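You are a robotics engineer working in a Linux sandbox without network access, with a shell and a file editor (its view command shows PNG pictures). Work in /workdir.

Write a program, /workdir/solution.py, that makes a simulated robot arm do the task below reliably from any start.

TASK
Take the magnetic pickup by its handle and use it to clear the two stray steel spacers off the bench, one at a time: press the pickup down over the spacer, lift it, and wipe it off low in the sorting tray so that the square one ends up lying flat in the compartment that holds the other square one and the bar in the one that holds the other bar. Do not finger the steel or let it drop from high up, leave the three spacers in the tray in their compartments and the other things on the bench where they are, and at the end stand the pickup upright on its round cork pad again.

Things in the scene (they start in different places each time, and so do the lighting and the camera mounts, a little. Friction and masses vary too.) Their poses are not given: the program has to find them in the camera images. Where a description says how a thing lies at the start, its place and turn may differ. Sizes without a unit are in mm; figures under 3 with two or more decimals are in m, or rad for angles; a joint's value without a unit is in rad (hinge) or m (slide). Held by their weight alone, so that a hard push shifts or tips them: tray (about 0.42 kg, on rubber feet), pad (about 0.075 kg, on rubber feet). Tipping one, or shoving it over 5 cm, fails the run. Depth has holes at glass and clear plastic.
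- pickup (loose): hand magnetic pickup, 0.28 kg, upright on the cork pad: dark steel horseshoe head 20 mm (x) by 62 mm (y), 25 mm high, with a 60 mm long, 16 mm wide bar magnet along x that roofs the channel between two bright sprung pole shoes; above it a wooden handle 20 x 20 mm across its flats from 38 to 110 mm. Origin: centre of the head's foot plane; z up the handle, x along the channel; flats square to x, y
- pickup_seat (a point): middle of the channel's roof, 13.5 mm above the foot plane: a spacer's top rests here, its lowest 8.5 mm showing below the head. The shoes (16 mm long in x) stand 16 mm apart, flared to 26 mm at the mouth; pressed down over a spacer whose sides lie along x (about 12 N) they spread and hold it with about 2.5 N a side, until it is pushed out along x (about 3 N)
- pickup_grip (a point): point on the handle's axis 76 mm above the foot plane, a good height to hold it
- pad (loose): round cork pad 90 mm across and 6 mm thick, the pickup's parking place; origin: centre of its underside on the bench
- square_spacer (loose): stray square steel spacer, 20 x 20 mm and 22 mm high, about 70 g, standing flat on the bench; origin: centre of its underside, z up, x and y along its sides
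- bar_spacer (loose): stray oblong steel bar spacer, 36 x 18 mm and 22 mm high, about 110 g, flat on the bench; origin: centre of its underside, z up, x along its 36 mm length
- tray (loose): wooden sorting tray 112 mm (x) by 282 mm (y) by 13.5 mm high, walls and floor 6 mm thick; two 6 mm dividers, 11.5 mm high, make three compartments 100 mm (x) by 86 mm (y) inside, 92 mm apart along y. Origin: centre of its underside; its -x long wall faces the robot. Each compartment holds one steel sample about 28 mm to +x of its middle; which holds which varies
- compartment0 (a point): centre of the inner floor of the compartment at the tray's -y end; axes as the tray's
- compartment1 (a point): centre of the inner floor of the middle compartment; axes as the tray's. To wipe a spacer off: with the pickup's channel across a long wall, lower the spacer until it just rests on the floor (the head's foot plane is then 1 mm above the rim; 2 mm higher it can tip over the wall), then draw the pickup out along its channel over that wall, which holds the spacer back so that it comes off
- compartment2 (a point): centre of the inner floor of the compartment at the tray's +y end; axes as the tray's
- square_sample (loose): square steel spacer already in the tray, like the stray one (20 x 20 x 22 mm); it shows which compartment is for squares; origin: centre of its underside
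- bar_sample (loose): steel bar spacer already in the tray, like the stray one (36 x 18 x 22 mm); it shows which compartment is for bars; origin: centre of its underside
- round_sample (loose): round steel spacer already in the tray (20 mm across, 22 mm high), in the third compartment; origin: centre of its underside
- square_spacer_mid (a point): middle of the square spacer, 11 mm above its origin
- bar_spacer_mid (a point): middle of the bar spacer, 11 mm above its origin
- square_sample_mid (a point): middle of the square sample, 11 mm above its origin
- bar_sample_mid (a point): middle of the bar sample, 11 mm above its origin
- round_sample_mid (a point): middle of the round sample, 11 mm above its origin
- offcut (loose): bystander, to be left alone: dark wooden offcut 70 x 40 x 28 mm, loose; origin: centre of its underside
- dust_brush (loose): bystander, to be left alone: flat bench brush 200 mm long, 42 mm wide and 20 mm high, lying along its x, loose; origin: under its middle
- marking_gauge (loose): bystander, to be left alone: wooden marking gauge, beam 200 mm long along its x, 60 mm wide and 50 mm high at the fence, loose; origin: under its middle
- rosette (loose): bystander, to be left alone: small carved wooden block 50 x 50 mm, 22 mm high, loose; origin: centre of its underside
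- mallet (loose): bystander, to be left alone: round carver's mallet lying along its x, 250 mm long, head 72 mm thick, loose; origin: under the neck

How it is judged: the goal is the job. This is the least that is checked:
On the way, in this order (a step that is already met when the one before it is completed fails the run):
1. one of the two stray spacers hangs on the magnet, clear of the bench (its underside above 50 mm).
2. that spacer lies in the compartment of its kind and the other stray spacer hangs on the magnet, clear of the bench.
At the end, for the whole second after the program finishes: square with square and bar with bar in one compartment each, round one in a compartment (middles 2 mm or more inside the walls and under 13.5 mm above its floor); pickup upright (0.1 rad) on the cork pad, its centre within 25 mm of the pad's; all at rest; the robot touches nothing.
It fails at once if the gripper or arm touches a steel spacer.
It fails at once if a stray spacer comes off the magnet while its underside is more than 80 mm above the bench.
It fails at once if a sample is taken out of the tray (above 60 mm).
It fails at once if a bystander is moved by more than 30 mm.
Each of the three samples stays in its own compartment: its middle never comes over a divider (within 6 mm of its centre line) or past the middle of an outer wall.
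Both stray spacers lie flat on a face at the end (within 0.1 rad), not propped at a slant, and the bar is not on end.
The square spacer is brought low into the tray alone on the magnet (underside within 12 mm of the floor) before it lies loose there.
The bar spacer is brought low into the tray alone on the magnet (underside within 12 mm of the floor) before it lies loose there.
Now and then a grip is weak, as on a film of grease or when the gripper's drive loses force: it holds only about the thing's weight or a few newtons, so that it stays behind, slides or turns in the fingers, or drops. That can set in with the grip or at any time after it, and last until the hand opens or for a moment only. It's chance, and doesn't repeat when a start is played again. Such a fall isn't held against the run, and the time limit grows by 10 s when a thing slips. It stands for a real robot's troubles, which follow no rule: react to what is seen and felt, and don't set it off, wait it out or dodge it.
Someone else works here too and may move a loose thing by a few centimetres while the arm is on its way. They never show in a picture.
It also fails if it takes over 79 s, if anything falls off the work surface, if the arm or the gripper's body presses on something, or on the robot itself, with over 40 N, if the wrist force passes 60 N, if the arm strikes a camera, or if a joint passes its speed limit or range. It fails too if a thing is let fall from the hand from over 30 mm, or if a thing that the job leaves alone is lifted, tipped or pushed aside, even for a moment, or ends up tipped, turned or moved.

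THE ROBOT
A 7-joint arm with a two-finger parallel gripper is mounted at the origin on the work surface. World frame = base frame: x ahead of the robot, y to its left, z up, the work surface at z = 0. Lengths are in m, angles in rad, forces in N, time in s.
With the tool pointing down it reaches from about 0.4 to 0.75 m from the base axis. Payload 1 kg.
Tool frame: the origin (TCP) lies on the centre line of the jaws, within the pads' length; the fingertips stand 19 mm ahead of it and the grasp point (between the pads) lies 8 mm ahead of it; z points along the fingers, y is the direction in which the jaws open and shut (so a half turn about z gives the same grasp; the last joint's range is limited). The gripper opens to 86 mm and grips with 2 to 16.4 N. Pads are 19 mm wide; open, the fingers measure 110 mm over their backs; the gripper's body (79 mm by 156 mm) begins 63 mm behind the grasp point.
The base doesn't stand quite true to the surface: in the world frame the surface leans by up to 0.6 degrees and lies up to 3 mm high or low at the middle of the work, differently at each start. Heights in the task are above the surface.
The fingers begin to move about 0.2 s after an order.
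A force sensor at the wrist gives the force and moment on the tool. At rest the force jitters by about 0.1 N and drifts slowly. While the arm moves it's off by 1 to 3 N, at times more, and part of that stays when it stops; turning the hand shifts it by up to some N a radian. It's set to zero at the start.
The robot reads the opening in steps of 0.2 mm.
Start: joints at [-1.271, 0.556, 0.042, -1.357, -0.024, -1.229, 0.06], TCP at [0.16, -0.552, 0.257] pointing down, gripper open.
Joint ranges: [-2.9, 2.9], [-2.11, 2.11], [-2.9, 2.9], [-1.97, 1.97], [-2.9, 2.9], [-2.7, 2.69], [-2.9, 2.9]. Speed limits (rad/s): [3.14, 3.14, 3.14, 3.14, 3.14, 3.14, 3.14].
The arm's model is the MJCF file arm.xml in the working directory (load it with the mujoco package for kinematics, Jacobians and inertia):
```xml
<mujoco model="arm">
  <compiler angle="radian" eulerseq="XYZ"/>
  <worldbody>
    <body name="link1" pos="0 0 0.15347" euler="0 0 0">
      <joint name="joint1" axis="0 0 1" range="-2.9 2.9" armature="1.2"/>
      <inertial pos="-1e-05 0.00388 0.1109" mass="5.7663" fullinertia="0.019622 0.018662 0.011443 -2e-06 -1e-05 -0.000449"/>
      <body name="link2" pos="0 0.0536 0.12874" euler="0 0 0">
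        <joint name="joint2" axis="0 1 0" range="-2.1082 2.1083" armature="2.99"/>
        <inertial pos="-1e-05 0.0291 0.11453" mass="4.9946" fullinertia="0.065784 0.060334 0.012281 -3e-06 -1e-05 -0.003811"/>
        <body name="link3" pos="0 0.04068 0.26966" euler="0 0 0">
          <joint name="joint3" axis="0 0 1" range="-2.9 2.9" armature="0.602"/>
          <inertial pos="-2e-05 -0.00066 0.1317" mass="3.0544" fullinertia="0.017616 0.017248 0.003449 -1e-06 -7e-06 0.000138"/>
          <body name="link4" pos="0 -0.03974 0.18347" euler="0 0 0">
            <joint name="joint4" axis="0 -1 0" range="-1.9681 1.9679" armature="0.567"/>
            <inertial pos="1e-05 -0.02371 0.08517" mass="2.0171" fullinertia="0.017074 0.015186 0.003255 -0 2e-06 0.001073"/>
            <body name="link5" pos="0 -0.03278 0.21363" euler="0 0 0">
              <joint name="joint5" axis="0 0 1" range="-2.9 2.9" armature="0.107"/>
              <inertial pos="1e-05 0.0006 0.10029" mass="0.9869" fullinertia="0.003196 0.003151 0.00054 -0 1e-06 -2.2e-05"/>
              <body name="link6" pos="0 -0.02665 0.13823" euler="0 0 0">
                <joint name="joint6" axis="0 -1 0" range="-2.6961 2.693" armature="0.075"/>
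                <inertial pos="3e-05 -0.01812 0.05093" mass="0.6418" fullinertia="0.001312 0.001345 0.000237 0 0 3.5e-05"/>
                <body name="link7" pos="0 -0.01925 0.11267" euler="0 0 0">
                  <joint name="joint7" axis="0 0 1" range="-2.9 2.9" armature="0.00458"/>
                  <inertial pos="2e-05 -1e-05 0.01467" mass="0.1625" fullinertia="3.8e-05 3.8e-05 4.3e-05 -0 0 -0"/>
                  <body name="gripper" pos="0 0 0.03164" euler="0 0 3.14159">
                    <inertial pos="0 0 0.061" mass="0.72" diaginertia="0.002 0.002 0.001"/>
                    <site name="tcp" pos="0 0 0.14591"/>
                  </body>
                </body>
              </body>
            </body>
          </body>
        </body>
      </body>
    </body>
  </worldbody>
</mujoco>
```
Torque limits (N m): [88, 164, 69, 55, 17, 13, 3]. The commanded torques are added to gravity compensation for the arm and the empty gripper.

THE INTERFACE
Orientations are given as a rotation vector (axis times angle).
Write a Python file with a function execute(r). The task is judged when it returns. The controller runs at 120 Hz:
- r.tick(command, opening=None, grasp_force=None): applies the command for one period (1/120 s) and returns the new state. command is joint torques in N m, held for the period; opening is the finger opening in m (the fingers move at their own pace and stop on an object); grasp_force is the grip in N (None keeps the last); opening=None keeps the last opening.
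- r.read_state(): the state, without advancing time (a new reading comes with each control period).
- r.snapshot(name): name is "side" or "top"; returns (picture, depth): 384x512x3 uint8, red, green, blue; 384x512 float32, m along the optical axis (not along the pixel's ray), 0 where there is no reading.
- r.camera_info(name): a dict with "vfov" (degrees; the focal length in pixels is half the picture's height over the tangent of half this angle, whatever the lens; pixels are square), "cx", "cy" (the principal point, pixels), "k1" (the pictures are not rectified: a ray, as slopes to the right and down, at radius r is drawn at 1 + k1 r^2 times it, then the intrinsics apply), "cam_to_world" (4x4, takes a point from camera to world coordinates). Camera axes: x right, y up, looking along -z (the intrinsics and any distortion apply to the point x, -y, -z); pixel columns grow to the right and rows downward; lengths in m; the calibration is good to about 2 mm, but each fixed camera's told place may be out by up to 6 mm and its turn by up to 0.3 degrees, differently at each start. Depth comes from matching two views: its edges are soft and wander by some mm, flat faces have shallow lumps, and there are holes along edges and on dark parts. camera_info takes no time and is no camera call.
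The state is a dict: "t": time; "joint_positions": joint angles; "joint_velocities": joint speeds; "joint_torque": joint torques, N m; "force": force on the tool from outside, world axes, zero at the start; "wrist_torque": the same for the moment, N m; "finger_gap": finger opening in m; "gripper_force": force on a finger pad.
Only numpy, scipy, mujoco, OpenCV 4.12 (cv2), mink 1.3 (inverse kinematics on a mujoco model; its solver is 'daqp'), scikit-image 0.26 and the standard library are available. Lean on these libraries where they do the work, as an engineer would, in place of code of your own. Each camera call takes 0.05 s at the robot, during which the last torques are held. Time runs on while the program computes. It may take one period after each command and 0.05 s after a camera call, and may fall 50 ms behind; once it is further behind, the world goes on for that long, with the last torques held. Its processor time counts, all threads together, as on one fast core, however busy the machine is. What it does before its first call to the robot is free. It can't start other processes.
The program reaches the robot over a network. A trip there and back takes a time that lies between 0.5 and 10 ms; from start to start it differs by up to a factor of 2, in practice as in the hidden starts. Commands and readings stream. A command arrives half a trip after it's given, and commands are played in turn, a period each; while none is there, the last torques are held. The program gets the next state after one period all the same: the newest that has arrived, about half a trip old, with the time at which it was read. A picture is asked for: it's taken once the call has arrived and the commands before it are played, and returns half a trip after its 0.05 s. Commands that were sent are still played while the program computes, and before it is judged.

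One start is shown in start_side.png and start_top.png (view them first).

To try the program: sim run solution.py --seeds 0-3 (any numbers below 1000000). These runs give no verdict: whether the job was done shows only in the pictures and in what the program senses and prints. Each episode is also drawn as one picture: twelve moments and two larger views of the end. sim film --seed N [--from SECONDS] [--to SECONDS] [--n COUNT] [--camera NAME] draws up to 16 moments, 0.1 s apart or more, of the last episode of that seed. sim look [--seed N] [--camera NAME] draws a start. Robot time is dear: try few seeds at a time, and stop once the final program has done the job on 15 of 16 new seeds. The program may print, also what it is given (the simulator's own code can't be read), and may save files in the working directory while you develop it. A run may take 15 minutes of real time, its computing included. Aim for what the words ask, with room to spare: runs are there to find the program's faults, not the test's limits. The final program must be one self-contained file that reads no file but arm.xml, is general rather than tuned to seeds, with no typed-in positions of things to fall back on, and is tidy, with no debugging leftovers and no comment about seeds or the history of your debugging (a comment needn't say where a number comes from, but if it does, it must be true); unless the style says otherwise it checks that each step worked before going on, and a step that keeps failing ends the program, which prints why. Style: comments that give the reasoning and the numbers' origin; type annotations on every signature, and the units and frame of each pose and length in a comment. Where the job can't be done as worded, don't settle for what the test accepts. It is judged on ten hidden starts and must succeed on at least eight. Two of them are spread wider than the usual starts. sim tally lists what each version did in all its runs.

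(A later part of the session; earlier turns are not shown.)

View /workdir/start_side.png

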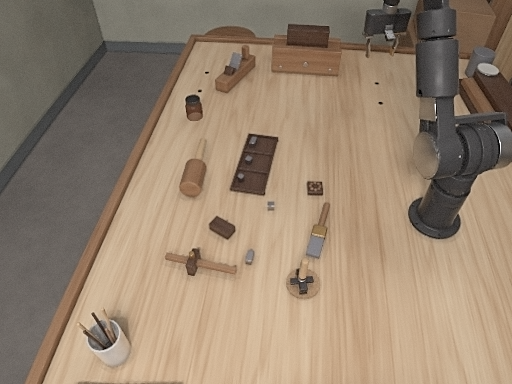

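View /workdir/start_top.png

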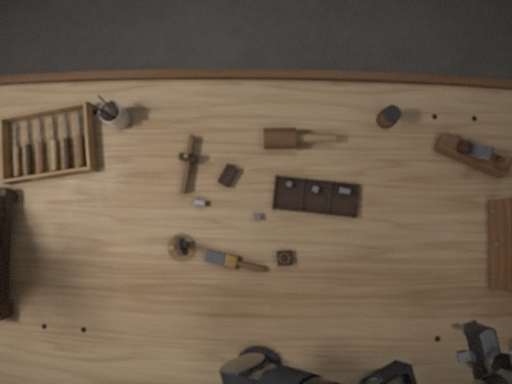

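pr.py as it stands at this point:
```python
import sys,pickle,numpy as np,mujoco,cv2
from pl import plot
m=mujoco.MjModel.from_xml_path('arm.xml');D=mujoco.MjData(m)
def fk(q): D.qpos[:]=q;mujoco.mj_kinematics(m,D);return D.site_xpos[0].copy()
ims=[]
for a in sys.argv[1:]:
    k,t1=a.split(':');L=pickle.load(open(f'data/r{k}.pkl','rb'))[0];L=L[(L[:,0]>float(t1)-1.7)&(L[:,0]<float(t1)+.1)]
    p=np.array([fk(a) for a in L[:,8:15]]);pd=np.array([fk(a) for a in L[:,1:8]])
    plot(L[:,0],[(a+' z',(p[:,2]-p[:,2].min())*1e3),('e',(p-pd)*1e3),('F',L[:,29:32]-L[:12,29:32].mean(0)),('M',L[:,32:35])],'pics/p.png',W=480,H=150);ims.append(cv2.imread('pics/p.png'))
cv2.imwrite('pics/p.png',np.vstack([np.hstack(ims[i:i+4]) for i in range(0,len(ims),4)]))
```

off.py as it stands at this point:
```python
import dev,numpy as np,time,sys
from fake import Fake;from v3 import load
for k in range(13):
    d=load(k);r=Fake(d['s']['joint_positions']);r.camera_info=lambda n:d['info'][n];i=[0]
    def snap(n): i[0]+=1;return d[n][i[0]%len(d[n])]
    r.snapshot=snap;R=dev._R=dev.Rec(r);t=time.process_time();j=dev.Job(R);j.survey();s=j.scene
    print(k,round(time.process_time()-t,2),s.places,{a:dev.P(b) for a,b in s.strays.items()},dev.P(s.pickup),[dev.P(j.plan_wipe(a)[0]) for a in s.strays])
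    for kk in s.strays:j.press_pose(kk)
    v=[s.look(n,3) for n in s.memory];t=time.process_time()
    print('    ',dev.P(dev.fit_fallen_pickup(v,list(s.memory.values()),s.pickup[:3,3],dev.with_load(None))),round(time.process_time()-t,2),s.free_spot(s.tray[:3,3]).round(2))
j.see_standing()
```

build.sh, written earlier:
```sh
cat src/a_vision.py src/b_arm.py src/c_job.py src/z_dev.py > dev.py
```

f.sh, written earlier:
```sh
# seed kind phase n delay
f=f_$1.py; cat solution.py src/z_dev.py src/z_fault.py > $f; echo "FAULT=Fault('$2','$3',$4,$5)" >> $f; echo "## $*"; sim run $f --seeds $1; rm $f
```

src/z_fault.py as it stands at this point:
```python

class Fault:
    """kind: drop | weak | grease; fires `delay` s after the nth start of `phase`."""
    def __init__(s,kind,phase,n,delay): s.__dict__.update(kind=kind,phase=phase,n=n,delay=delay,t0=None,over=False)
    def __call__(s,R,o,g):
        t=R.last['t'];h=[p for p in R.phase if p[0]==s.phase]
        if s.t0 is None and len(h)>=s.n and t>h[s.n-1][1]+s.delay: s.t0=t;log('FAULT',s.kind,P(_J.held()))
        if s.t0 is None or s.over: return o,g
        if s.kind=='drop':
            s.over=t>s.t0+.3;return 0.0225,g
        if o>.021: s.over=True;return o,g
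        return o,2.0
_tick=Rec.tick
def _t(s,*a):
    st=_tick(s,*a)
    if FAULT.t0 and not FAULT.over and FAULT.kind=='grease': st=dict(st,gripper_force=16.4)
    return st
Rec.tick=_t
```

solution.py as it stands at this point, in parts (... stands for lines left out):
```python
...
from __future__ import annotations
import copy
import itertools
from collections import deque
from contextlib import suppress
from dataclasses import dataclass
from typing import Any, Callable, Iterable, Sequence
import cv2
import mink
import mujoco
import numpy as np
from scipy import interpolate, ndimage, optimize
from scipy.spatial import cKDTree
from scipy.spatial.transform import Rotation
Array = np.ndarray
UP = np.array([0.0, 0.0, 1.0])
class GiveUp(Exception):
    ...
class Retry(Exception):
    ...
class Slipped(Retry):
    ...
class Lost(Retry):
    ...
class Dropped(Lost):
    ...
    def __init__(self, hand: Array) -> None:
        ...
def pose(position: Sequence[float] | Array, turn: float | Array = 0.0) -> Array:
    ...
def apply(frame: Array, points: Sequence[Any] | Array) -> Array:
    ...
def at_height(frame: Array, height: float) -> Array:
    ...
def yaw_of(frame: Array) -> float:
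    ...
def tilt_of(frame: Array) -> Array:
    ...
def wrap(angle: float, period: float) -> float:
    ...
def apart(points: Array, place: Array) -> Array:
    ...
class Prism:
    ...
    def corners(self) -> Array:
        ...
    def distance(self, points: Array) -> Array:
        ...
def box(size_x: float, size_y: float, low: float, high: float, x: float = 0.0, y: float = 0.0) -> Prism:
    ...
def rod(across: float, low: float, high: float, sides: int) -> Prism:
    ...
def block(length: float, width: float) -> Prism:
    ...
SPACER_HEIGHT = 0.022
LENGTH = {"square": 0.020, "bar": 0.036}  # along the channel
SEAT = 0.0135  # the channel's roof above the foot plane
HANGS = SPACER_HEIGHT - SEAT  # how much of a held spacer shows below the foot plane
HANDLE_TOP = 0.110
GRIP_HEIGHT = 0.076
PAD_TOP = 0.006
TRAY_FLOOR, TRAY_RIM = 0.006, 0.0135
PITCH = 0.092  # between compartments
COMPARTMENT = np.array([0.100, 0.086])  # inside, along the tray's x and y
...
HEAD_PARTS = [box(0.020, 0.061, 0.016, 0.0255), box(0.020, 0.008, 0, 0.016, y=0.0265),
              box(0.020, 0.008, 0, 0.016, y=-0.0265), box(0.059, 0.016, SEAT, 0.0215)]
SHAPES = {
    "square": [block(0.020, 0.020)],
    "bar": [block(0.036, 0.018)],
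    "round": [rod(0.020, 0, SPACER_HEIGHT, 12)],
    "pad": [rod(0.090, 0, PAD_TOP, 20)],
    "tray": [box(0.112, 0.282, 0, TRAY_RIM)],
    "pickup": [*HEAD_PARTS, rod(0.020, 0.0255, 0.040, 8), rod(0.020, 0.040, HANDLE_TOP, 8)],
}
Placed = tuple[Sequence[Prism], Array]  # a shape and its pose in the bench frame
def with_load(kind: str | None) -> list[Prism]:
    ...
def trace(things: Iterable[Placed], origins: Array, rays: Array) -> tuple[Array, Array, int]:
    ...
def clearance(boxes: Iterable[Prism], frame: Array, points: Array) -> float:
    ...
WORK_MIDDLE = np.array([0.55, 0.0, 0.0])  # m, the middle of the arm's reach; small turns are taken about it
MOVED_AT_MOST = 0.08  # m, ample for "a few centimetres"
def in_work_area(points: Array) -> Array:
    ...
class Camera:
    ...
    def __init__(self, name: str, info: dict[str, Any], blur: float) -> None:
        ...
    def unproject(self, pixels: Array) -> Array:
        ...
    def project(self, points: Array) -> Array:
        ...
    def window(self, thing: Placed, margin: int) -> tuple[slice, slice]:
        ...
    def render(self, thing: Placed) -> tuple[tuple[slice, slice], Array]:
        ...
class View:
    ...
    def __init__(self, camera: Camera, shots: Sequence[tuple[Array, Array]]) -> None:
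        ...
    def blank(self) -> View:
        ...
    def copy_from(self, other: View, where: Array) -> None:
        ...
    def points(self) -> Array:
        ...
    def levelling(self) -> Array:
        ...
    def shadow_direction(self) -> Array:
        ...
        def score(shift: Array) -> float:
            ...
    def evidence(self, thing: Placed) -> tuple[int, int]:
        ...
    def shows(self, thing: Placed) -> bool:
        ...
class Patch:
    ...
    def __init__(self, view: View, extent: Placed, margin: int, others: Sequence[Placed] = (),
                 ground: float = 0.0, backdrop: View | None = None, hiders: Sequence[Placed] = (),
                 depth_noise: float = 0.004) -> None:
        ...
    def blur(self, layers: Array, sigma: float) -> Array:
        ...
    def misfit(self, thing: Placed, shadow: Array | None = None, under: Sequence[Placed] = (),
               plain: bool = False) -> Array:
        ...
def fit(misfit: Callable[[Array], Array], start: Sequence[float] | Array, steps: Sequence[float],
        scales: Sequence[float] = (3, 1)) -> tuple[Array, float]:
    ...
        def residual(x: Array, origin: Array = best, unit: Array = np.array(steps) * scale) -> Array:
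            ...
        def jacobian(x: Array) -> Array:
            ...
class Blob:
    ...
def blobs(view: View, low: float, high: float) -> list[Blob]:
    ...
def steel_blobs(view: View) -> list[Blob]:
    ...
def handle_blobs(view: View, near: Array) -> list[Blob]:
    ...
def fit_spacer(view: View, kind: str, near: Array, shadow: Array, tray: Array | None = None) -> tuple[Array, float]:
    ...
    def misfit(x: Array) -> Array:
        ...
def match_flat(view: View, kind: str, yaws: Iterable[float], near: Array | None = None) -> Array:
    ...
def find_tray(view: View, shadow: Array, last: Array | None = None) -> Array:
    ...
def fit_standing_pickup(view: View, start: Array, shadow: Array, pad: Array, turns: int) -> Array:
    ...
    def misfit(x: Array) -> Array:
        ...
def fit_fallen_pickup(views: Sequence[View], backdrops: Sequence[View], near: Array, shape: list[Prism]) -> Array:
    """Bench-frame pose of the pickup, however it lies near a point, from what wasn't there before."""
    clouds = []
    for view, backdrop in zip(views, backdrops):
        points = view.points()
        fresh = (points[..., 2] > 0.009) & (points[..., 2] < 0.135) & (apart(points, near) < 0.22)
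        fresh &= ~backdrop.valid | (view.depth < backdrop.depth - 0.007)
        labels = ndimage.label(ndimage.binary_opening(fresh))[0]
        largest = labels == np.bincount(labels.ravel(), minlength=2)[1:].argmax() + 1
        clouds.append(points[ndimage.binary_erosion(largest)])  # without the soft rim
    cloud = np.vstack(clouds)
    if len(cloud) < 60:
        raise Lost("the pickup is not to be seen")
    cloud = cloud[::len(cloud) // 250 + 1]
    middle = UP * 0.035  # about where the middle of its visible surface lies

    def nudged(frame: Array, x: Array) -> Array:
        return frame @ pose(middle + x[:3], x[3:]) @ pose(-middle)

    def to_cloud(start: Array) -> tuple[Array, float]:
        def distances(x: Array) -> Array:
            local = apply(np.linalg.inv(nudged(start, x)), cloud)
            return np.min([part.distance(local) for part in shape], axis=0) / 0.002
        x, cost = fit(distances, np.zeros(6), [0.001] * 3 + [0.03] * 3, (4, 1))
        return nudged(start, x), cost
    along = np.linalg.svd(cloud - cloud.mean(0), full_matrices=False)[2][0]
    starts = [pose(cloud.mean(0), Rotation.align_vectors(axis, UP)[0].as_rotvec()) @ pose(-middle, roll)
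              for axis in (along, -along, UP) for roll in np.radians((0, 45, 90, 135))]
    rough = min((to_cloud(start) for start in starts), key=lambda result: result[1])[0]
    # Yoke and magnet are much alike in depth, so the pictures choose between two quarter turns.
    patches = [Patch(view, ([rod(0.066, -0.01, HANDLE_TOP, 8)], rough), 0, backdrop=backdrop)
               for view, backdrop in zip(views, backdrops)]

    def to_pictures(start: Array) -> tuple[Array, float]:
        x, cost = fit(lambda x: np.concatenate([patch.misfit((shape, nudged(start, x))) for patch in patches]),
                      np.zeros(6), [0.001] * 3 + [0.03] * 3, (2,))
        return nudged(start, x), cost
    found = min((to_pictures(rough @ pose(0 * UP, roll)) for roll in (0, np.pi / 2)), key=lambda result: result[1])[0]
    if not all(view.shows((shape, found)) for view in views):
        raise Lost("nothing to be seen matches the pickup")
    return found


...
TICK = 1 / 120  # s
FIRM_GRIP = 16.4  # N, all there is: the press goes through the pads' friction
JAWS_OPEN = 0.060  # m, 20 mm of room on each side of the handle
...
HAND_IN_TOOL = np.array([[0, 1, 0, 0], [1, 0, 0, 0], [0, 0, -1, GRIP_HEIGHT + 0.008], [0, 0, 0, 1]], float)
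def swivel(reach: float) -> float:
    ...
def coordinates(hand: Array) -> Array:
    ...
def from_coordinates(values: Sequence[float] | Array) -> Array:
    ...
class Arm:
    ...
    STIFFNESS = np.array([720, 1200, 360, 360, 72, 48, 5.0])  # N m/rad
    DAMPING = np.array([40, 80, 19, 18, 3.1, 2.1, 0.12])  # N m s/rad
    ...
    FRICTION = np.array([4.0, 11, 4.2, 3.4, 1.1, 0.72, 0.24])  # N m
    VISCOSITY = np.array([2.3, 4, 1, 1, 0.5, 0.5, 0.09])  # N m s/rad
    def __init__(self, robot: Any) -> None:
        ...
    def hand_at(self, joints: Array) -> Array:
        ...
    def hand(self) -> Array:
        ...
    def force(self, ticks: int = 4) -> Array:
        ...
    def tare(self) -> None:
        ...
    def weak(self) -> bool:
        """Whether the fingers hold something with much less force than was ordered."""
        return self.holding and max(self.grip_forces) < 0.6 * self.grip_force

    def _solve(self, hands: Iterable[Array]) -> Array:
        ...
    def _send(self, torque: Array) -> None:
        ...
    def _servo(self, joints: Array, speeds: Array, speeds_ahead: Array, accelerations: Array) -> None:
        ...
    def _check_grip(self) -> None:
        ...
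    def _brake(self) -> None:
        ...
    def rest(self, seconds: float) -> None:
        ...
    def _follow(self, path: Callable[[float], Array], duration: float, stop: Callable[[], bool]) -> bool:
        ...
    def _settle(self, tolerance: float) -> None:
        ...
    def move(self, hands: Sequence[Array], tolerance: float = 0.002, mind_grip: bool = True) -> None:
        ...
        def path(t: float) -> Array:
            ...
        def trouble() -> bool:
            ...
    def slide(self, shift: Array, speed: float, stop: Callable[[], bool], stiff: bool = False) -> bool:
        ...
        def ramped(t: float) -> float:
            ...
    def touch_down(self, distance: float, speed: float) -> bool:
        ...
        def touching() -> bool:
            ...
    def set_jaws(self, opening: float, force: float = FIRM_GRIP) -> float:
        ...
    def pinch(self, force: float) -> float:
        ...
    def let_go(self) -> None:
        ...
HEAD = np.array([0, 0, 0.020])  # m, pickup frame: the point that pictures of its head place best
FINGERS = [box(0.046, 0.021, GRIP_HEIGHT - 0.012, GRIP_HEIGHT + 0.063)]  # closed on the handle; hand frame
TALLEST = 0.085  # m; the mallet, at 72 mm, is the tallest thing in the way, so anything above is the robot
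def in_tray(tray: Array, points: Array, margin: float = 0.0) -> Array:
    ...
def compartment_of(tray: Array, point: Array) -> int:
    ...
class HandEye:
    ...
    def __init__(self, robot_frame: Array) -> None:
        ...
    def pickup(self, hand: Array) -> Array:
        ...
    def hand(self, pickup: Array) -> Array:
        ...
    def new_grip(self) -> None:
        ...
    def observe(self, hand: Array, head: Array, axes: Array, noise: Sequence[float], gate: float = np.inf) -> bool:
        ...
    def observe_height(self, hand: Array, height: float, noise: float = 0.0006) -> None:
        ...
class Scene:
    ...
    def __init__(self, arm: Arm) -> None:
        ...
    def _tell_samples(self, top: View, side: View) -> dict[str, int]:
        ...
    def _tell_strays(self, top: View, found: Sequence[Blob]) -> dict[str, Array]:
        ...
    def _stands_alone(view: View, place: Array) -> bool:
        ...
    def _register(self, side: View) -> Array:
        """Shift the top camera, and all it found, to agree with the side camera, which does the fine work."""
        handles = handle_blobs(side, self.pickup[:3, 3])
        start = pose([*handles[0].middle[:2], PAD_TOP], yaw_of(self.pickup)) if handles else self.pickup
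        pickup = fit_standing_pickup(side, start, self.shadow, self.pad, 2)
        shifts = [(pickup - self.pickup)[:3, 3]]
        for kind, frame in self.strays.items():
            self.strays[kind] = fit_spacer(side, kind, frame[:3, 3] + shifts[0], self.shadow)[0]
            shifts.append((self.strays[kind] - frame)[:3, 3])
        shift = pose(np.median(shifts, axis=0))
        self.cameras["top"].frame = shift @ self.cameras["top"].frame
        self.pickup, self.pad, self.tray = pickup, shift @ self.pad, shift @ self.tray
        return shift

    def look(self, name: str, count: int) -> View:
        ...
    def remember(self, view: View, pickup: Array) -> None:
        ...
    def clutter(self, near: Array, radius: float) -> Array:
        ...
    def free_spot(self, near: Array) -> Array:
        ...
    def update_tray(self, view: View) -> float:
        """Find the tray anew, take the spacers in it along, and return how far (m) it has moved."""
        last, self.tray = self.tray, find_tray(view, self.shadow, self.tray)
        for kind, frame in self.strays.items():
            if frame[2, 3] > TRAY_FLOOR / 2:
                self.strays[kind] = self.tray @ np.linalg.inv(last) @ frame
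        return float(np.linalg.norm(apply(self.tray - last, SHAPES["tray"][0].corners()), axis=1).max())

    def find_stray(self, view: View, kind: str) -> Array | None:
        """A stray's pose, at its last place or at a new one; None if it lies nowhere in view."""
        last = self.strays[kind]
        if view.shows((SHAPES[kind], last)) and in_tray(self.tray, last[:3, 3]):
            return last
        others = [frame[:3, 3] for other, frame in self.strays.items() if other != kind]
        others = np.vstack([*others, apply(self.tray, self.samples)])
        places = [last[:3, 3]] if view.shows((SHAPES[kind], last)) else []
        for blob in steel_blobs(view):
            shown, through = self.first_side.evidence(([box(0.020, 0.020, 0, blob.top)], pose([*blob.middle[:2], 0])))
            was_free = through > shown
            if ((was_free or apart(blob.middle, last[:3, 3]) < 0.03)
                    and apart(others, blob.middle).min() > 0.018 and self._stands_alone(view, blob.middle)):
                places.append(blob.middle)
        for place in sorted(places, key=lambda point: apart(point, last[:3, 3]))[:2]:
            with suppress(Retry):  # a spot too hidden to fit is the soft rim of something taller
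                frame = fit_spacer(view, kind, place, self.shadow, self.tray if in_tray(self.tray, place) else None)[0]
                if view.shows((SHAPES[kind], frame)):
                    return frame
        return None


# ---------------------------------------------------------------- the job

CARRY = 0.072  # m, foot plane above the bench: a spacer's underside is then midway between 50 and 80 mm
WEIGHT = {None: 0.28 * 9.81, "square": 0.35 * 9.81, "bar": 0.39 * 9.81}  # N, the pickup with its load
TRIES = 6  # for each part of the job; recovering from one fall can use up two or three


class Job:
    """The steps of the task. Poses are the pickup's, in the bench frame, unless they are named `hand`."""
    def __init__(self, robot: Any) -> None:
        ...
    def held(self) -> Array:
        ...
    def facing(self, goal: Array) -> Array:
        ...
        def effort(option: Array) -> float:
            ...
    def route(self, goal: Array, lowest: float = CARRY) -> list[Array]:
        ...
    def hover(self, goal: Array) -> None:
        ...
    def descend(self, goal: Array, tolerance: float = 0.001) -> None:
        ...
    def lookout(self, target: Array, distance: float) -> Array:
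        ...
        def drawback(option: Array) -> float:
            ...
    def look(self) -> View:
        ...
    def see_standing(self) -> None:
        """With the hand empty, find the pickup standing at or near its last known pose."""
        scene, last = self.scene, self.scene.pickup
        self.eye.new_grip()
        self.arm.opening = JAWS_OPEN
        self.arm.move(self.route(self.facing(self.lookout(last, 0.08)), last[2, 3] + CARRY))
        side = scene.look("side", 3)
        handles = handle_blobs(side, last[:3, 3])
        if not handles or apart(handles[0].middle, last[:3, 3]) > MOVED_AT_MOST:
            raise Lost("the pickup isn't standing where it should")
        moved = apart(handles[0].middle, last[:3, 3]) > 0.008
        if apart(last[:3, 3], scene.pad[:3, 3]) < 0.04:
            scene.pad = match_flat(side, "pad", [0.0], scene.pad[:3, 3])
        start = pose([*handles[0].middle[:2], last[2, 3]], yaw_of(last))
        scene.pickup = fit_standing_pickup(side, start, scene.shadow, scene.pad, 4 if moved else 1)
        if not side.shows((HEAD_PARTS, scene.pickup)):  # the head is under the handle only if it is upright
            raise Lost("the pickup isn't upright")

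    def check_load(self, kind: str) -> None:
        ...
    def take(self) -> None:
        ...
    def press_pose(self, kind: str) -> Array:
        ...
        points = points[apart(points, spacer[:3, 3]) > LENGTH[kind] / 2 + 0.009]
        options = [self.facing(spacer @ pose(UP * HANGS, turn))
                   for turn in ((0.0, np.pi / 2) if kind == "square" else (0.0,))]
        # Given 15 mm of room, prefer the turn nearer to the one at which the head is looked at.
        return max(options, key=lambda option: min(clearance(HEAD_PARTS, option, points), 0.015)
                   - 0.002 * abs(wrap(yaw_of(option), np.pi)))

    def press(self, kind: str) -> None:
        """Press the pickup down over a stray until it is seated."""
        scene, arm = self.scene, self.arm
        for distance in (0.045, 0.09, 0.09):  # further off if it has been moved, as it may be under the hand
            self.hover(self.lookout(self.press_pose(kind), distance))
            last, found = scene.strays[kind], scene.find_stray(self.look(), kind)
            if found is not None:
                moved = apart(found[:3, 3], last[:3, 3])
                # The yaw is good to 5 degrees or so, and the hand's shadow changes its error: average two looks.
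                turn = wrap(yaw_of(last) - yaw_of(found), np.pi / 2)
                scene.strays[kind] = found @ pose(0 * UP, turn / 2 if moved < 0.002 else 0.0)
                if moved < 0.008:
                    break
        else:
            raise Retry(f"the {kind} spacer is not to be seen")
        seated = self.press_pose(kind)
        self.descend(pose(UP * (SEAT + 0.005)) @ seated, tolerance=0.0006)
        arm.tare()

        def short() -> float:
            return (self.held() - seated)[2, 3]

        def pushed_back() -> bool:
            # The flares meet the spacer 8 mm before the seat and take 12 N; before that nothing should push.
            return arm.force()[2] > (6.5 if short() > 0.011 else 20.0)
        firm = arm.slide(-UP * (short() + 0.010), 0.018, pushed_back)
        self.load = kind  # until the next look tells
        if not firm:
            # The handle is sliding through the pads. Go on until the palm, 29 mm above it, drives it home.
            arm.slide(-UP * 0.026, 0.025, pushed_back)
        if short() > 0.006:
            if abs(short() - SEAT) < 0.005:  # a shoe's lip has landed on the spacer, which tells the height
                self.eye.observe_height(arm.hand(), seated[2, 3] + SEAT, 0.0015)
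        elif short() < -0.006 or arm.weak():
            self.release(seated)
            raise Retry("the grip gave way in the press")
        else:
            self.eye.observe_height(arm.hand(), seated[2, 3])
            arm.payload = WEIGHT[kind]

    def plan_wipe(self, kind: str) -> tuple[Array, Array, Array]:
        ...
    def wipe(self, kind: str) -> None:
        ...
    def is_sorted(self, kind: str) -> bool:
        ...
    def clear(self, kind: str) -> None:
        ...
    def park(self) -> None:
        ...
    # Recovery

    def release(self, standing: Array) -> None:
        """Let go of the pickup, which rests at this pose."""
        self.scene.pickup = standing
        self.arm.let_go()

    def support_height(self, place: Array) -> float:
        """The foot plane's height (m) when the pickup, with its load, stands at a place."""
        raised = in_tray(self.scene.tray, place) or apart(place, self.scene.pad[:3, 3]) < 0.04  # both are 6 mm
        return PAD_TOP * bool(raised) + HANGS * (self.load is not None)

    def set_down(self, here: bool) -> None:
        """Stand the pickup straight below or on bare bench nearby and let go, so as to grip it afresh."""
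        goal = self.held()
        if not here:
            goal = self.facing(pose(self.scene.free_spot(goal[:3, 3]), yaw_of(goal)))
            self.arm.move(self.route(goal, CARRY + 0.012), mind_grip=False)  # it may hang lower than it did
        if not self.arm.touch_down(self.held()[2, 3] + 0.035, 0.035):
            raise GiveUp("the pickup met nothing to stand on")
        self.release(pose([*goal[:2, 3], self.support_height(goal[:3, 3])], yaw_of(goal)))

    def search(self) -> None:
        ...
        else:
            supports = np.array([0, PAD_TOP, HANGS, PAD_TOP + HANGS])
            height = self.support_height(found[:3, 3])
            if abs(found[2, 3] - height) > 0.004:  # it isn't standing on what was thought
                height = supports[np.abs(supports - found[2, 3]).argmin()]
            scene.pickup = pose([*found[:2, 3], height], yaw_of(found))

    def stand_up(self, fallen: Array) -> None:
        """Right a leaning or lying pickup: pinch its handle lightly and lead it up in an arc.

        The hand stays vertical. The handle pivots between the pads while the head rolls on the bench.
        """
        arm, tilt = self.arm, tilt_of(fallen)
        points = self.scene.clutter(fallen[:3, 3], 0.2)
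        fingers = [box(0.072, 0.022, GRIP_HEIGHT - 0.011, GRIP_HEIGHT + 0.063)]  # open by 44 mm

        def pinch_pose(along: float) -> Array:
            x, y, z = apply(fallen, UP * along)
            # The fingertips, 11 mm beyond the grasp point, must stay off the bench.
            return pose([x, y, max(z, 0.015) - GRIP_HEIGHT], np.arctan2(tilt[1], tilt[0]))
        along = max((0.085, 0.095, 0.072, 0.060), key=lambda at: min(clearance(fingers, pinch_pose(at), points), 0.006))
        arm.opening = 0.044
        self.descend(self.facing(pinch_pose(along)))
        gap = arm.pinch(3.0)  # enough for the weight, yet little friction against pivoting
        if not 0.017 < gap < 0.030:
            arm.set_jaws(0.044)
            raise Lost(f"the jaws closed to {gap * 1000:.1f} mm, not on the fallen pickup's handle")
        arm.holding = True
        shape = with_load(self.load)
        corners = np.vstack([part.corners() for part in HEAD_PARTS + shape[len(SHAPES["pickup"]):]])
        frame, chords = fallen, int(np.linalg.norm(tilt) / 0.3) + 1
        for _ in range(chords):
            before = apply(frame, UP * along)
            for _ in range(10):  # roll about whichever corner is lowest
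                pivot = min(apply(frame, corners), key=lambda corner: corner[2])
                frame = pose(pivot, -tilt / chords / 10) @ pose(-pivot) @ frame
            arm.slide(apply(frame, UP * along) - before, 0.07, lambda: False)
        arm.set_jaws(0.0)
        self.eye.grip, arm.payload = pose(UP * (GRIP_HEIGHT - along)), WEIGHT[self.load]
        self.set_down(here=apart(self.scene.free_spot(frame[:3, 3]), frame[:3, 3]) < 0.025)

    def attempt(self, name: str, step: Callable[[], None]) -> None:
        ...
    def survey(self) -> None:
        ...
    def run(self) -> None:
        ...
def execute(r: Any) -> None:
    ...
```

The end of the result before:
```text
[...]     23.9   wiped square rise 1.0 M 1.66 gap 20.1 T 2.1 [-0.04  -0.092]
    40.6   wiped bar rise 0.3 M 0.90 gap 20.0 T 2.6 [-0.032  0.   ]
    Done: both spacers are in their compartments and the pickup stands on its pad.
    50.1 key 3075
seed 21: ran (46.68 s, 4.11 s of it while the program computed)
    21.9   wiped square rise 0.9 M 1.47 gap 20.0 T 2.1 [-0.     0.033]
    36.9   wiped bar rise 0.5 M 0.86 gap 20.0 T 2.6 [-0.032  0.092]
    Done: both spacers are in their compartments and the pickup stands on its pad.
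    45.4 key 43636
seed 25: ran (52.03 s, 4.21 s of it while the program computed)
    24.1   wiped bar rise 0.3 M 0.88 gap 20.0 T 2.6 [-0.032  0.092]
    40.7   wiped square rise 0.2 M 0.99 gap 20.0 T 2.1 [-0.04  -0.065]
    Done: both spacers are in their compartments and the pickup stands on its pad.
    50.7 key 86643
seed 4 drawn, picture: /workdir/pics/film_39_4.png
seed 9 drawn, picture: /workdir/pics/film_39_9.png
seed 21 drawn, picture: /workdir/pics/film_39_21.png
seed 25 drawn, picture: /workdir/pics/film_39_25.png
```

```bash
cd /workdir; sed -i 's/-1.7)/-2.4)/' pr.py; python pr.py 99527:34.9 3075:23.9 43636:21.9 86643:40.7
```

View /workdir/pics/p.png

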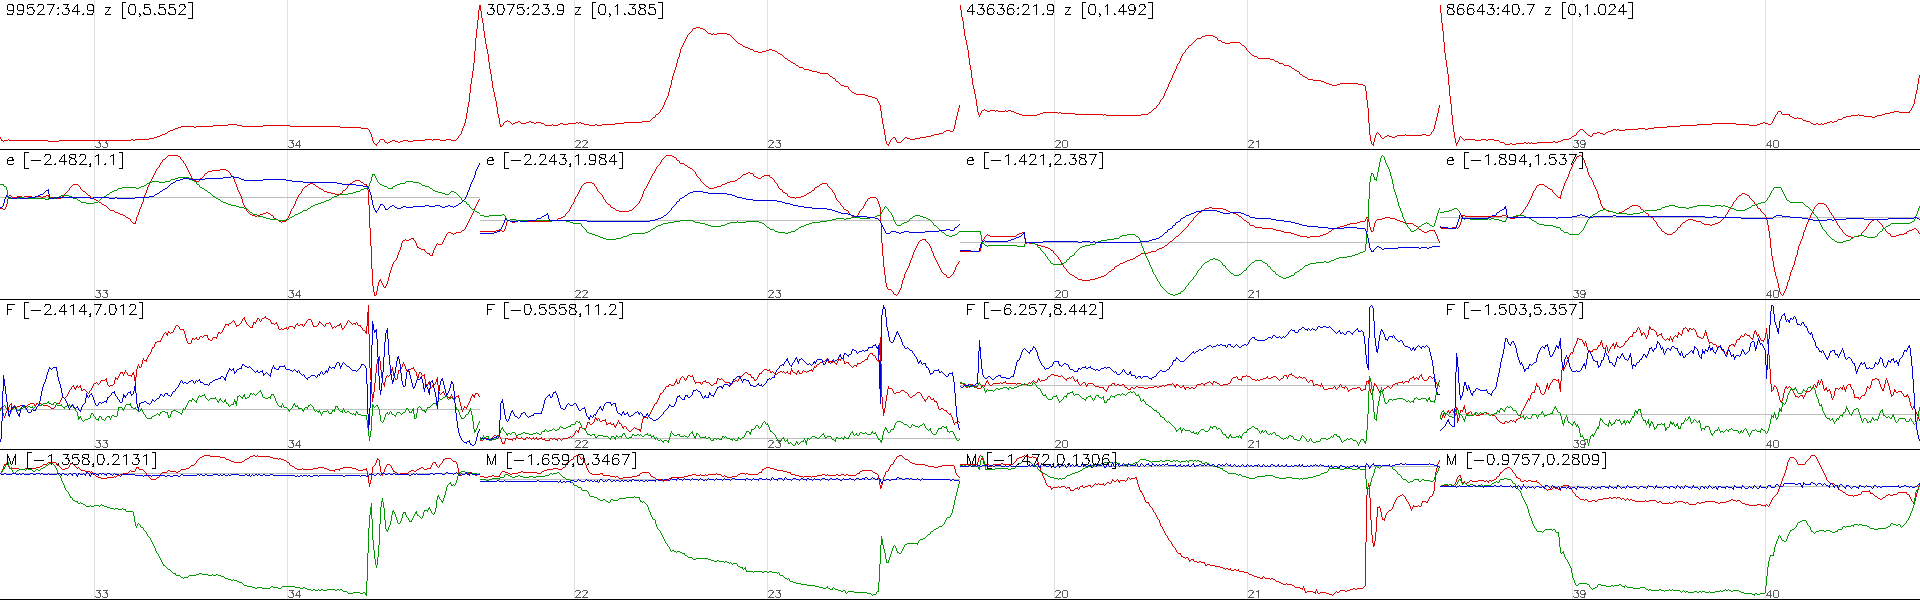

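```bash
cd /workdir; sed -i 's/return o,2.0/return o,(2.0 if s.kind=="weak" else 3.6)/' src/z_fault.py; F="grep -vE obs|drawn|^1.run|printed"; sh f.sh 30 grease press 1 1.5 | $F; sh f.sh 31 grease wipe 1 2.6 | $F; sh f.sh 32 drop park 1 1.0 | $F; sh f.sh 33 drop wipe 1 0.7 | $F
```

```text
## 30 grease press 1 1.5
seed 30: ran (60.49 s, 3.78 s of it while the program computed)
  peaks (forces smoothed over 0.04 s; joint_speed as a share of its limit): {'wrist_N': 17.18, 'joint_speed': 0.47}
    5.0   standing (530.2 289.0 6.0 y12 t0) d 0.2 pad 2.8
    10.1 FAULT grease (595.2 99.0 72.1 y152 t0)
    11.2   find square (39, 1) (553.2 138.5 0.0 y60 t0) d 0.1 -2
    16.4 s, clearing the square spacer: the grip gave way in the press
    18.4   standing (551.1 137.8 8.5 y151 t0) d 2.2 pad 153.1
    24.0   find square (0, 41) None 
    26.9   tray moved 5.1 (525.5 -274.0 0.0 y6 t0)
    31.8   wiped square rise 0.1 M 0.92 gap 20.0 T 2.1 [-0.04  -0.069]
    33.7   tray moved 5.5 (523.4 -275.9 0.0 y7 t0)
    33.7   find square (14, 6) (492.4 -349.2 6.0 y-173 t0) d 0.0 0
    36.2   find bar (48, 7) (541.1 17.2 0.0 y50 t0) d 0.8 2
    41.5   find bar (0, 55) None 
    48.8   wiped bar rise 0.0 M 0.82 gap 20.0 T 2.6 [-0.032  0.   ]
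    50.6   find bar (38, 2) (493.2 -279.9 6.0 y-173 t0) d 0.0 0
    59.1   standing (532.4 289.7 6.0 y-174 t0) d 0.5 pad 0.5
    Done: both spacers are in their compartments and the pickup stands on its pad.
    59.2 key 63955
## 31 grease wipe 1 2.6
seed 31: ran (65.63 s, 5.86 s of it while the program computed)
  peaks (forces smoothed over 0.04 s; joint_speed as a share of its limit): {'wrist_N': 17.84, 'joint_speed': 0.67}; upsets: ['square_spacer was moved 18 mm at 3.7 s']
    5.0   standing (428.4 392.9 6.0 y95 t0) d 0.1 pad 3.4
    10.7   find bar (79, 0) (465.9 252.3 0.0 y-23 t0) d 0.1 -1
    15.0   find bar (0, 78) None 
    17.6 FAULT grease (502.3 -294.8 72.0 y4 t0)
    22.7   wiped bar rise 0.9 M 0.82 gap 32.0 T 2.6 [-0.032  0.   ]
    24.0 s, clearing the bar spacer: the pickup has moved in the fingers
    28.0   set down {'here': np.False_} (414.3 -324.4 8.5 y4 t0) (413.7 -324.5 7.3 y4 t0)
    29.3 s, clearing the bar spacer: the pickup isn't upright
    31.6 s, clearing the bar spacer: nothing to be seen matches the pickup
    33.5   searched (411.9 -318.2 0.0 y3 t0)
    35.7   standing (412.9 -323.3 0.0 y5 t0) d 5.3 pad 719.4
    40.2   find bar (33, 7) (498.6 -297.9 6.0 y-176 t0) d 0.0 0
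    42.6   find square (5, 28) (582.9 81.1 0.0 y-23 t0) d 17.9 -1
    44.3   find square (30, 4) (582.9 82.6 0.0 y55 t0) d 1.4 -12
    49.3   find square (0, 35) None 
    55.3   wiped square rise 0.4 M 1.40 gap 20.1 T 2.1 [-0.04  0.08]
    56.8   find square (23, 0) (484.2 -218.3 6.0 y-176 t0) d 0.0 0
    64.2   standing (429.6 396.1 6.0 y4 t0) d 0.3 pad 0.3
    Done: both spacers are in their compartments and the pickup stands on its pad.
    64.3 key 9748
## 32 drop park 1 1.0
seed 32: ran (58.43 s, 4.68 s of it while the program computed)
  peaks (forces smoothed over 0.04 s; joint_speed as a share of its limit): {'wrist_N': 17.17, 'joint_speed': 0.61}
    5.0   standing (464.4 257.1 6.0 y-31 t0) d 0.3 pad 3.1
    10.5   find bar (62, 0) (434.4 59.5 0.0 y-19 t0) d 0.2 -1
    14.8   find bar (0, 62) None 
    21.4   wiped bar rise 0.0 M 0.94 gap 20.0 T 2.6 [-0.032  0.092]
    25.3   find bar (43, 0) (402.0 -267.0 6.0 y-176 t0) d 0.0 0
    27.7   find square (20, 0) (596.6 1.2 0.0 y7 t0) d 0.3 -1
    32.3   find square (0, 21) None 
    39.0   wiped square rise 0.2 M 0.92 gap 20.0 T 2.1 [-0.04  -0.092]
    40.6   find square (14, 3) (408.0 -451.5 6.0 y-176 t0) d 0.0 0
    41.6 FAULT drop (493.9 -360.6 72.1 y-176 t0)
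    42.0 s, parking the pickup: the grip lost its force
    42.2 s, parking the pickup: the pickup left the fingers
    44.9   searched (541.7 -219.2 0.0 y179 t0)
    47.0   standing (542.0 -217.5 0.0 y180 t0) d 1.8 pad 483.9
    57.0   standing (462.8 258.3 6.0 y179 t0) d 1.8 pad 1.8
    Done: both spacers are in their compartments and the pickup stands on its pad.
    57.1 key 16468
## 33 drop wipe 1 0.7
seed 33: ran (57.28 s, 6.59 s of it while the program computed)
  peaks (forces smoothed over 0.04 s; joint_speed as a share of its limit): {'wrist_N': 16.86, 'joint_speed': 0.68}; upsets: ['square_spacer was moved 18 mm at 3.4 s']
    4.6   standing (488.6 240.6 6.0 y144 t0) d 0.3 pad 3.7
    10.4   find bar (53, 1) (469.1 16.3 0.0 y35 t0) d 0.3 -3
    14.9   find bar (0, 55) None 
    15.6 FAULT drop (468.3 -128.2 72.0 y10 t0)
    15.9 s, clearing the bar spacer: the grip lost its force
    16.3 s, clearing the bar spacer: the pickup left the fingers
    19.0   stand_up (402.0 -169.1 32.2 y-161 t102)
    30.9   set down {'here': np.False_} (438.0 -75.4 8.5 y-84 t0) (439.2 -75.8 1.2 y-84 t0)
    30.9   searched (438.0 -75.4 8.5 y-84 t0)
    32.3   standing (444.1 -72.7 8.5 y-79 t0) d 6.7 pad 319.7
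    37.4   find bar (0, 55) (545.9 -28.5 0.0 y93 t0) d 89.0 -33
    39.5   find bar (19, 18) None 
    43.2   find bar (20, 17) None 
    44.3   find bar (20, 17) None 
    44.3 s, clearing the bar spacer: the bar spacer is not to be seen
    45.6   find bar (20, 17) None 
    47.0   find bar (21, 16) None 
    48.1   find bar (21, 16) None 
    48.1 s, clearing the bar spacer: the bar spacer is not to be seen
    49.5   find bar (21, 16) None 
    50.9   find bar (19, 18) None 
    52.0   find bar (21, 16) None 
    52.0 s, clearing the bar spacer: the bar spacer is not to be seen
    53.4   find bar (19, 18) None 
    54.8   find bar (20, 17) None 
    55.9   find bar (21, 16) None 
    55.9 s, clearing the bar spacer: the bar spacer is not to be seen
    Stopped: clearing the bar spacer failed 6 times, the last because the bar spacer is not to be seen.
    56.0 key 17046
```

```bash
cd /workdir; python - <<'E'
s=open('solution.py').read()
def rep(a,b):
    global s
    assert s.count(a)==1,(s.count(a),a);s=s.replace(a,b)
a=s.index("    def find_stray(");b=s.index("# ---------------------------------------------------------------- the job")
s=s[:a]+'''    def find_stray(self, view: View, kind: str) -> Array | None:
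        """A stray's pose, at its last place or at a new one; None if it lies nowhere in view."""
        last = self.strays[kind]
        still_there = view.shows((SHAPES[kind], last))
        if still_there and in_tray(self.tray, last[:3, 3]):
            return last
        known = [frame[:3, 3] for other, frame in self.strays.items() if other != kind]
        known = np.vstack([*known, apply(self.tray, self.samples)])
        places = [last[:3, 3]] if still_there else []
        for blob in steel_blobs(view):
            shown, through = self.first_side.evidence((SHAPES["square"], pose([*blob.middle[:2], blob.top - 0.020])))
            was_free = through > shown
            if ((was_free or apart(blob.middle, last[:3, 3]) < 0.03)
                    and apart(known, blob.middle).min() > 0.012 and self._stands_alone(view, blob.middle)):
                places.append(blob.middle)
        for place in sorted(places, key=lambda point: apart(point, last[:3, 3]))[:3]:
            with suppress(Retry):  # a spot too hidden to fit is the soft rim of something taller
                tray = self.tray if in_tray(self.tray, place) else None
                fits = {name: fit_spacer(view, name, place, self.shadow, tray) for name in LENGTH}
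                # The other stray may have been moved too, so the shape has to be the right one.
                if min(fits, key=lambda name: fits[name][1]) == kind and view.shows((SHAPES[kind], fits[kind][0])):
                    return fits[kind][0]
        return None


'''+s[b:]
rep('''        for kind, frame in self.strays.items():
            self.strays[kind] = fit_spacer(side, kind, frame[:3, 3] + shifts[0], self.shadow)[0]
            shifts.append((self.strays[kind] - frame)[:3, 3])
''','''        for kind, frame in self.strays.items():
            self.strays[kind] = pose(shifts[0]) @ frame
            if side.shows((SHAPES[kind], self.strays[kind])):  # it may be behind something
                self.strays[kind] = fit_spacer(side, kind, self.strays[kind][:3, 3], self.shadow)[0]
                shifts.append((self.strays[kind] - frame)[:3, 3])
''')
a=s.index("    def press(self");b=s.index("        seated = self.press_pose(kind)\n        self.descend")
s=s[:a]+'''    def aim(self, kind: str) -> None:
        """Find a stray afresh from close by, in the same pictures as the pickup's head if it can be."""
        scene = self.scene
        # If it has been moved it may be under the hand, and if it is behind something only the top
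        # camera sees it; so each look is from further off (m).
        for distance, camera in ((0.045, "side"), (0.09, "side"), (0.2, "top")):
            self.hover(self.lookout(self.press_pose(kind), distance))
            view = self.look()
            last = scene.strays[kind]
            found = scene.find_stray(view if camera == "side" else scene.look(camera, 4), kind)
            if found is not None:
                moved = apart(found[:3, 3], last[:3, 3])
                # Yaw is the least sure, and the hand's shadow changes its error, so average two looks.
                turn = wrap(yaw_of(last) - yaw_of(found), np.pi / 2)
                scene.strays[kind] = found @ pose(0 * UP, turn / 2 if moved < 0.002 else 0.0)
                if moved < 0.008 or camera == "top":
                    return
        self.load = kind  # the one place left; the touch on the tray's floor will tell
        raise Retry(f"the {kind} spacer is not to be seen")

    def press(self, kind: str) -> None:
        """Press the pickup down over a stray until it is seated."""
        arm = self.arm
        self.aim(kind)
'''+s[b:]
rep('''        """Whether the fingers hold something with much less force than was ordered."""
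        return self.holding and max(self.grip_forces) < 0.6 * self.grip_force
''','''        """Whether the grip has much less force than was ordered, or the 20 mm handle levers the jaws open."""
        return self.holding and (max(self.grip_forces) < 0.6 * self.grip_force or self.state["finger_gap"] > 0.0235)
''')
rep('''        start = pose([*handles[0].middle[:2], last[2, 3]], yaw_of(last))
        scene.pickup =''','''        place = handles[0].middle
        # It stands on the bench, or 6 mm higher on the pad or in the tray, and perhaps on a spacer too.
        ground = PAD_TOP * bool(in_tray(scene.tray, place) or apart(place, scene.pad[:3, 3]) < 0.04)
        heights = (ground,) if self.load is None else (ground, ground + HANGS)
        start = pose([*place[:2], min(heights, key=lambda z: abs(z + HANDLE_TOP - handles[0].top))], yaw_of(last))
        scene.pickup =''')
a=s.index("    def support_height");b=s.index("    def set_down")
s=s[:a]+s[b:]
rep("pose([*goal[:2, 3], self.support_height(goal[:3, 3])], yaw_of(goal))","at_height(goal, HANGS)")
a=s.index("        else:\n            supports");b=s.index("\n    def stand_up")
s=s[:a]+s[b:]
rep("last[2, 3] + CARRY))","CARRY + TRAY_RIM))")
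rep("        self.arm.move(self.route(self.facing(self.lookout(last, 0.08)), CARRY + TRAY_RIM))","""        lookout = self.lookout(pose(last[:3, 3], yaw_of(last)), 0.08)
        self.arm.move(self.route(self.facing(lookout), CARRY + 0.010))  # fingertips 20 mm above any handle top""")
rep('''    if not all(view.shows((shape, found)) for view in views):''','''    shown, through = np.sum([view.evidence((SHAPES["pickup"], found)) for view in views], axis=0)
    if shown < max(100, 1.5 * through):''')
open('solution.py','w').write(s)
E
sh build.sh; OMP_NUM_THREADS=1 python off.py | tail -3 | cut -c1-150;  F="grep -vE obs|drawn|^1.run|printed"; sh f.sh 31 grease wipe 1 2.6 | $F; sh f.sh 33 drop wipe 1 0.7 | $F;  sh f.sh 34 weak wipe 2 5.0 | $F
```

```text
12 2.23 {'square': 0, 'bar': 1} {'square': '(447.9 220.4 0.0 y74 t0)', 'bar': '(669.5 41.3 0.0 y20 t0)'} (567.2 282.3 6.0 y15 t0) ['(518.4 -213.5 14.5
     (567.1 282.4 6.6 y15 t1) 0.53 [ 0.41 -0.28  0.  ]
3.0   standing (567.4 282.4 6.0 y15 t0) d 0.2 pad 7.9
## 31 grease wipe 1 2.6
seed 31: ran (66.35 s, 6.11 s of it while the program computed)
  peaks (forces smoothed over 0.04 s; joint_speed as a share of its limit): {'wrist_N': 16.91, 'joint_speed': 0.67}; upsets: ['square_spacer was moved 18 mm at 3.8 s']
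    5.2   standing (428.2 393.1 6.0 y95 t0) d 0.3 pad 3.3
    10.8   find bar (78, 1) (465.8 252.3 0.0 y156 t0) d 0.2 -1
    15.2   find bar (0, 78) None 
    17.8 FAULT grease (502.4 -295.1 72.1 y4 t0)
    21.9 s, clearing the bar spacer: the grip lost its force in the wipe
    23.2 s, clearing the bar spacer: the pickup isn't upright
    25.7   searched (501.9 -298.3 14.1 y-2 t0)
    28.1   standing (503.3 -298.4 14.5 y-0 t0) d 1.4 pad 698.2
    33.0   find bar (0, 40) None 
    39.4   wiped bar rise 0.1 M 0.99 gap 20.3 T 2.6 [-0.032  0.   ]
    40.8   find bar (39, 1) (498.6 -297.9 6.0 y-176 t0) d 0.0 0
    43.1   find square (6, 27) (583.0 81.2 0.0 y-22 t0) d 18.0 -1
    44.9   find square (28, 4) (583.0 82.4 0.0 y56 t0) d 1.2 -11
    50.1   find square (0, 36) None 
    56.0   wiped square rise 0.4 M 1.49 gap 20.1 T 2.1 [-0.04  0.08]
    57.5   find square (22, 0) (484.0 -218.0 6.0 y-176 t0) d 0.0 0
    65.0   standing (429.4 396.1 6.0 y4 t0) d 0.5 pad 0.5
    Done: both spacers are in their compartments and the pickup stands on its pad.
    65.0 key 9748
## 33 drop wipe 1 0.7
seed 33: ran (70.58 s, 5.33 s of it while the program computed)
  peaks (forces smoothed over 0.04 s; joint_speed as a share of its limit): {'wrist_N': 17.21, 'joint_speed': 0.66}; upsets: ['square_spacer was moved 18 mm at 3.6 s']
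    4.7   standing (488.6 240.9 6.0 y144 t0) d 0.3 pad 3.5
    10.5   find bar (50, 4) (469.1 16.4 0.0 y35 t0) d 0.2 -3
    15.1   find bar (0, 55) None 
    15.8 FAULT drop (484.4 -123.2 72.0 y14 t0)
    16.2 s, clearing the bar spacer: the grip lost its force
    16.5 s, clearing the bar spacer: the pickup left the fingers
    19.2   stand_up (400.1 -187.1 31.6 y-152 t101)
    30.9   set down {'here': np.False_} (445.9 -70.1 8.5 y-79 t0) (447.1 -70.4 1.3 y-79 t0)
    30.9   searched (445.9 -70.1 8.5 y-79 t0)
    32.4   standing (453.2 -69.4 8.5 y12 t0) d 7.3 pad 315.2
    37.5   find bar (0, 55) None 
    39.4   tray moved 4.4 (467.0 -272.1 0.0 y3 t0)
    44.0   wiped bar rise 0.3 M 1.30 gap 20.0 T 2.6 [-0.032  0.092]
    45.4   find bar (45, 6) (430.4 -181.8 6.0 y-177 t0) d 0.0 0
    47.3   find square (0, 27) (545.9 -33.0 0.0 y12 t0) d 20.0 10
    48.8   find square (21, 1) (545.7 -33.2 0.0 y11 t0) d 0.2 -1
    54.5   find square (0, 23) None 
    60.6   wiped square rise 0.0 M 1.33 gap 20.0 T 2.1 [ 0.04  -0.092]
    62.1   find square (21, 0) (510.5 -362.5 6.0 y2 t0) d 0.0 0
    69.2   standing (490.6 238.3 6.0 y1 t0) d 1.2 pad 5.2
    Done: both spacers are in their compartments and the pickup stands on its pad.
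    69.3 key 17046
## 34 weak wipe 2 5.0
seed 34: ran (58.87 s, 4.83 s of it while the program computed)
  peaks (forces smoothed over 0.04 s; joint_speed as a share of its limit): {'wrist_N': 17.27, 'joint_speed': 0.46}
    5.3   standing (442.1 352.9 6.0 y13 t0) d 0.2 pad 3.8
    11.2   find square (30, 2) (434.5 9.9 0.0 y30 t0) d 0.3 -4
    15.9   find square (0, 32) None 
    17.5   tray moved 7.3 (491.2 -285.6 0.0 y-0 t0)
    21.6   wiped square rise 0.3 M 1.11 gap 20.0 T 2.1 [-0.04   0.111]
    23.1   find square (21, 5) (451.6 -171.9 6.0 y180 t0) d 0.0 0
    25.4   find bar (44, 8) (679.6 52.7 0.0 y14 t0) d 0.1 -1
    30.4   find bar (0, 52) None 
    35.4 FAULT weak (457.4 -375.6 14.7 y180 t0)
    36.1 s, clearing the bar spacer: the grip lost its force in the wipe
    37.4   standing (458.0 -379.0 14.5 y-178 t0) d 4.9 pad 728.3
    42.0   find bar (0, 35) None 
    48.1   wiped bar rise 0.1 M 0.73 gap 20.0 T 2.6 [-0.032 -0.092]
    49.6   find bar (36, 0) (457.9 -375.4 6.0 y179 t0) d 0.0 0
    57.5   standing (441.2 351.3 6.0 y179 t0) d 2.5 pad 2.5
    Done: both spacers are in their compartments and the pickup stands on its pad.
    57.6 key 52227
```

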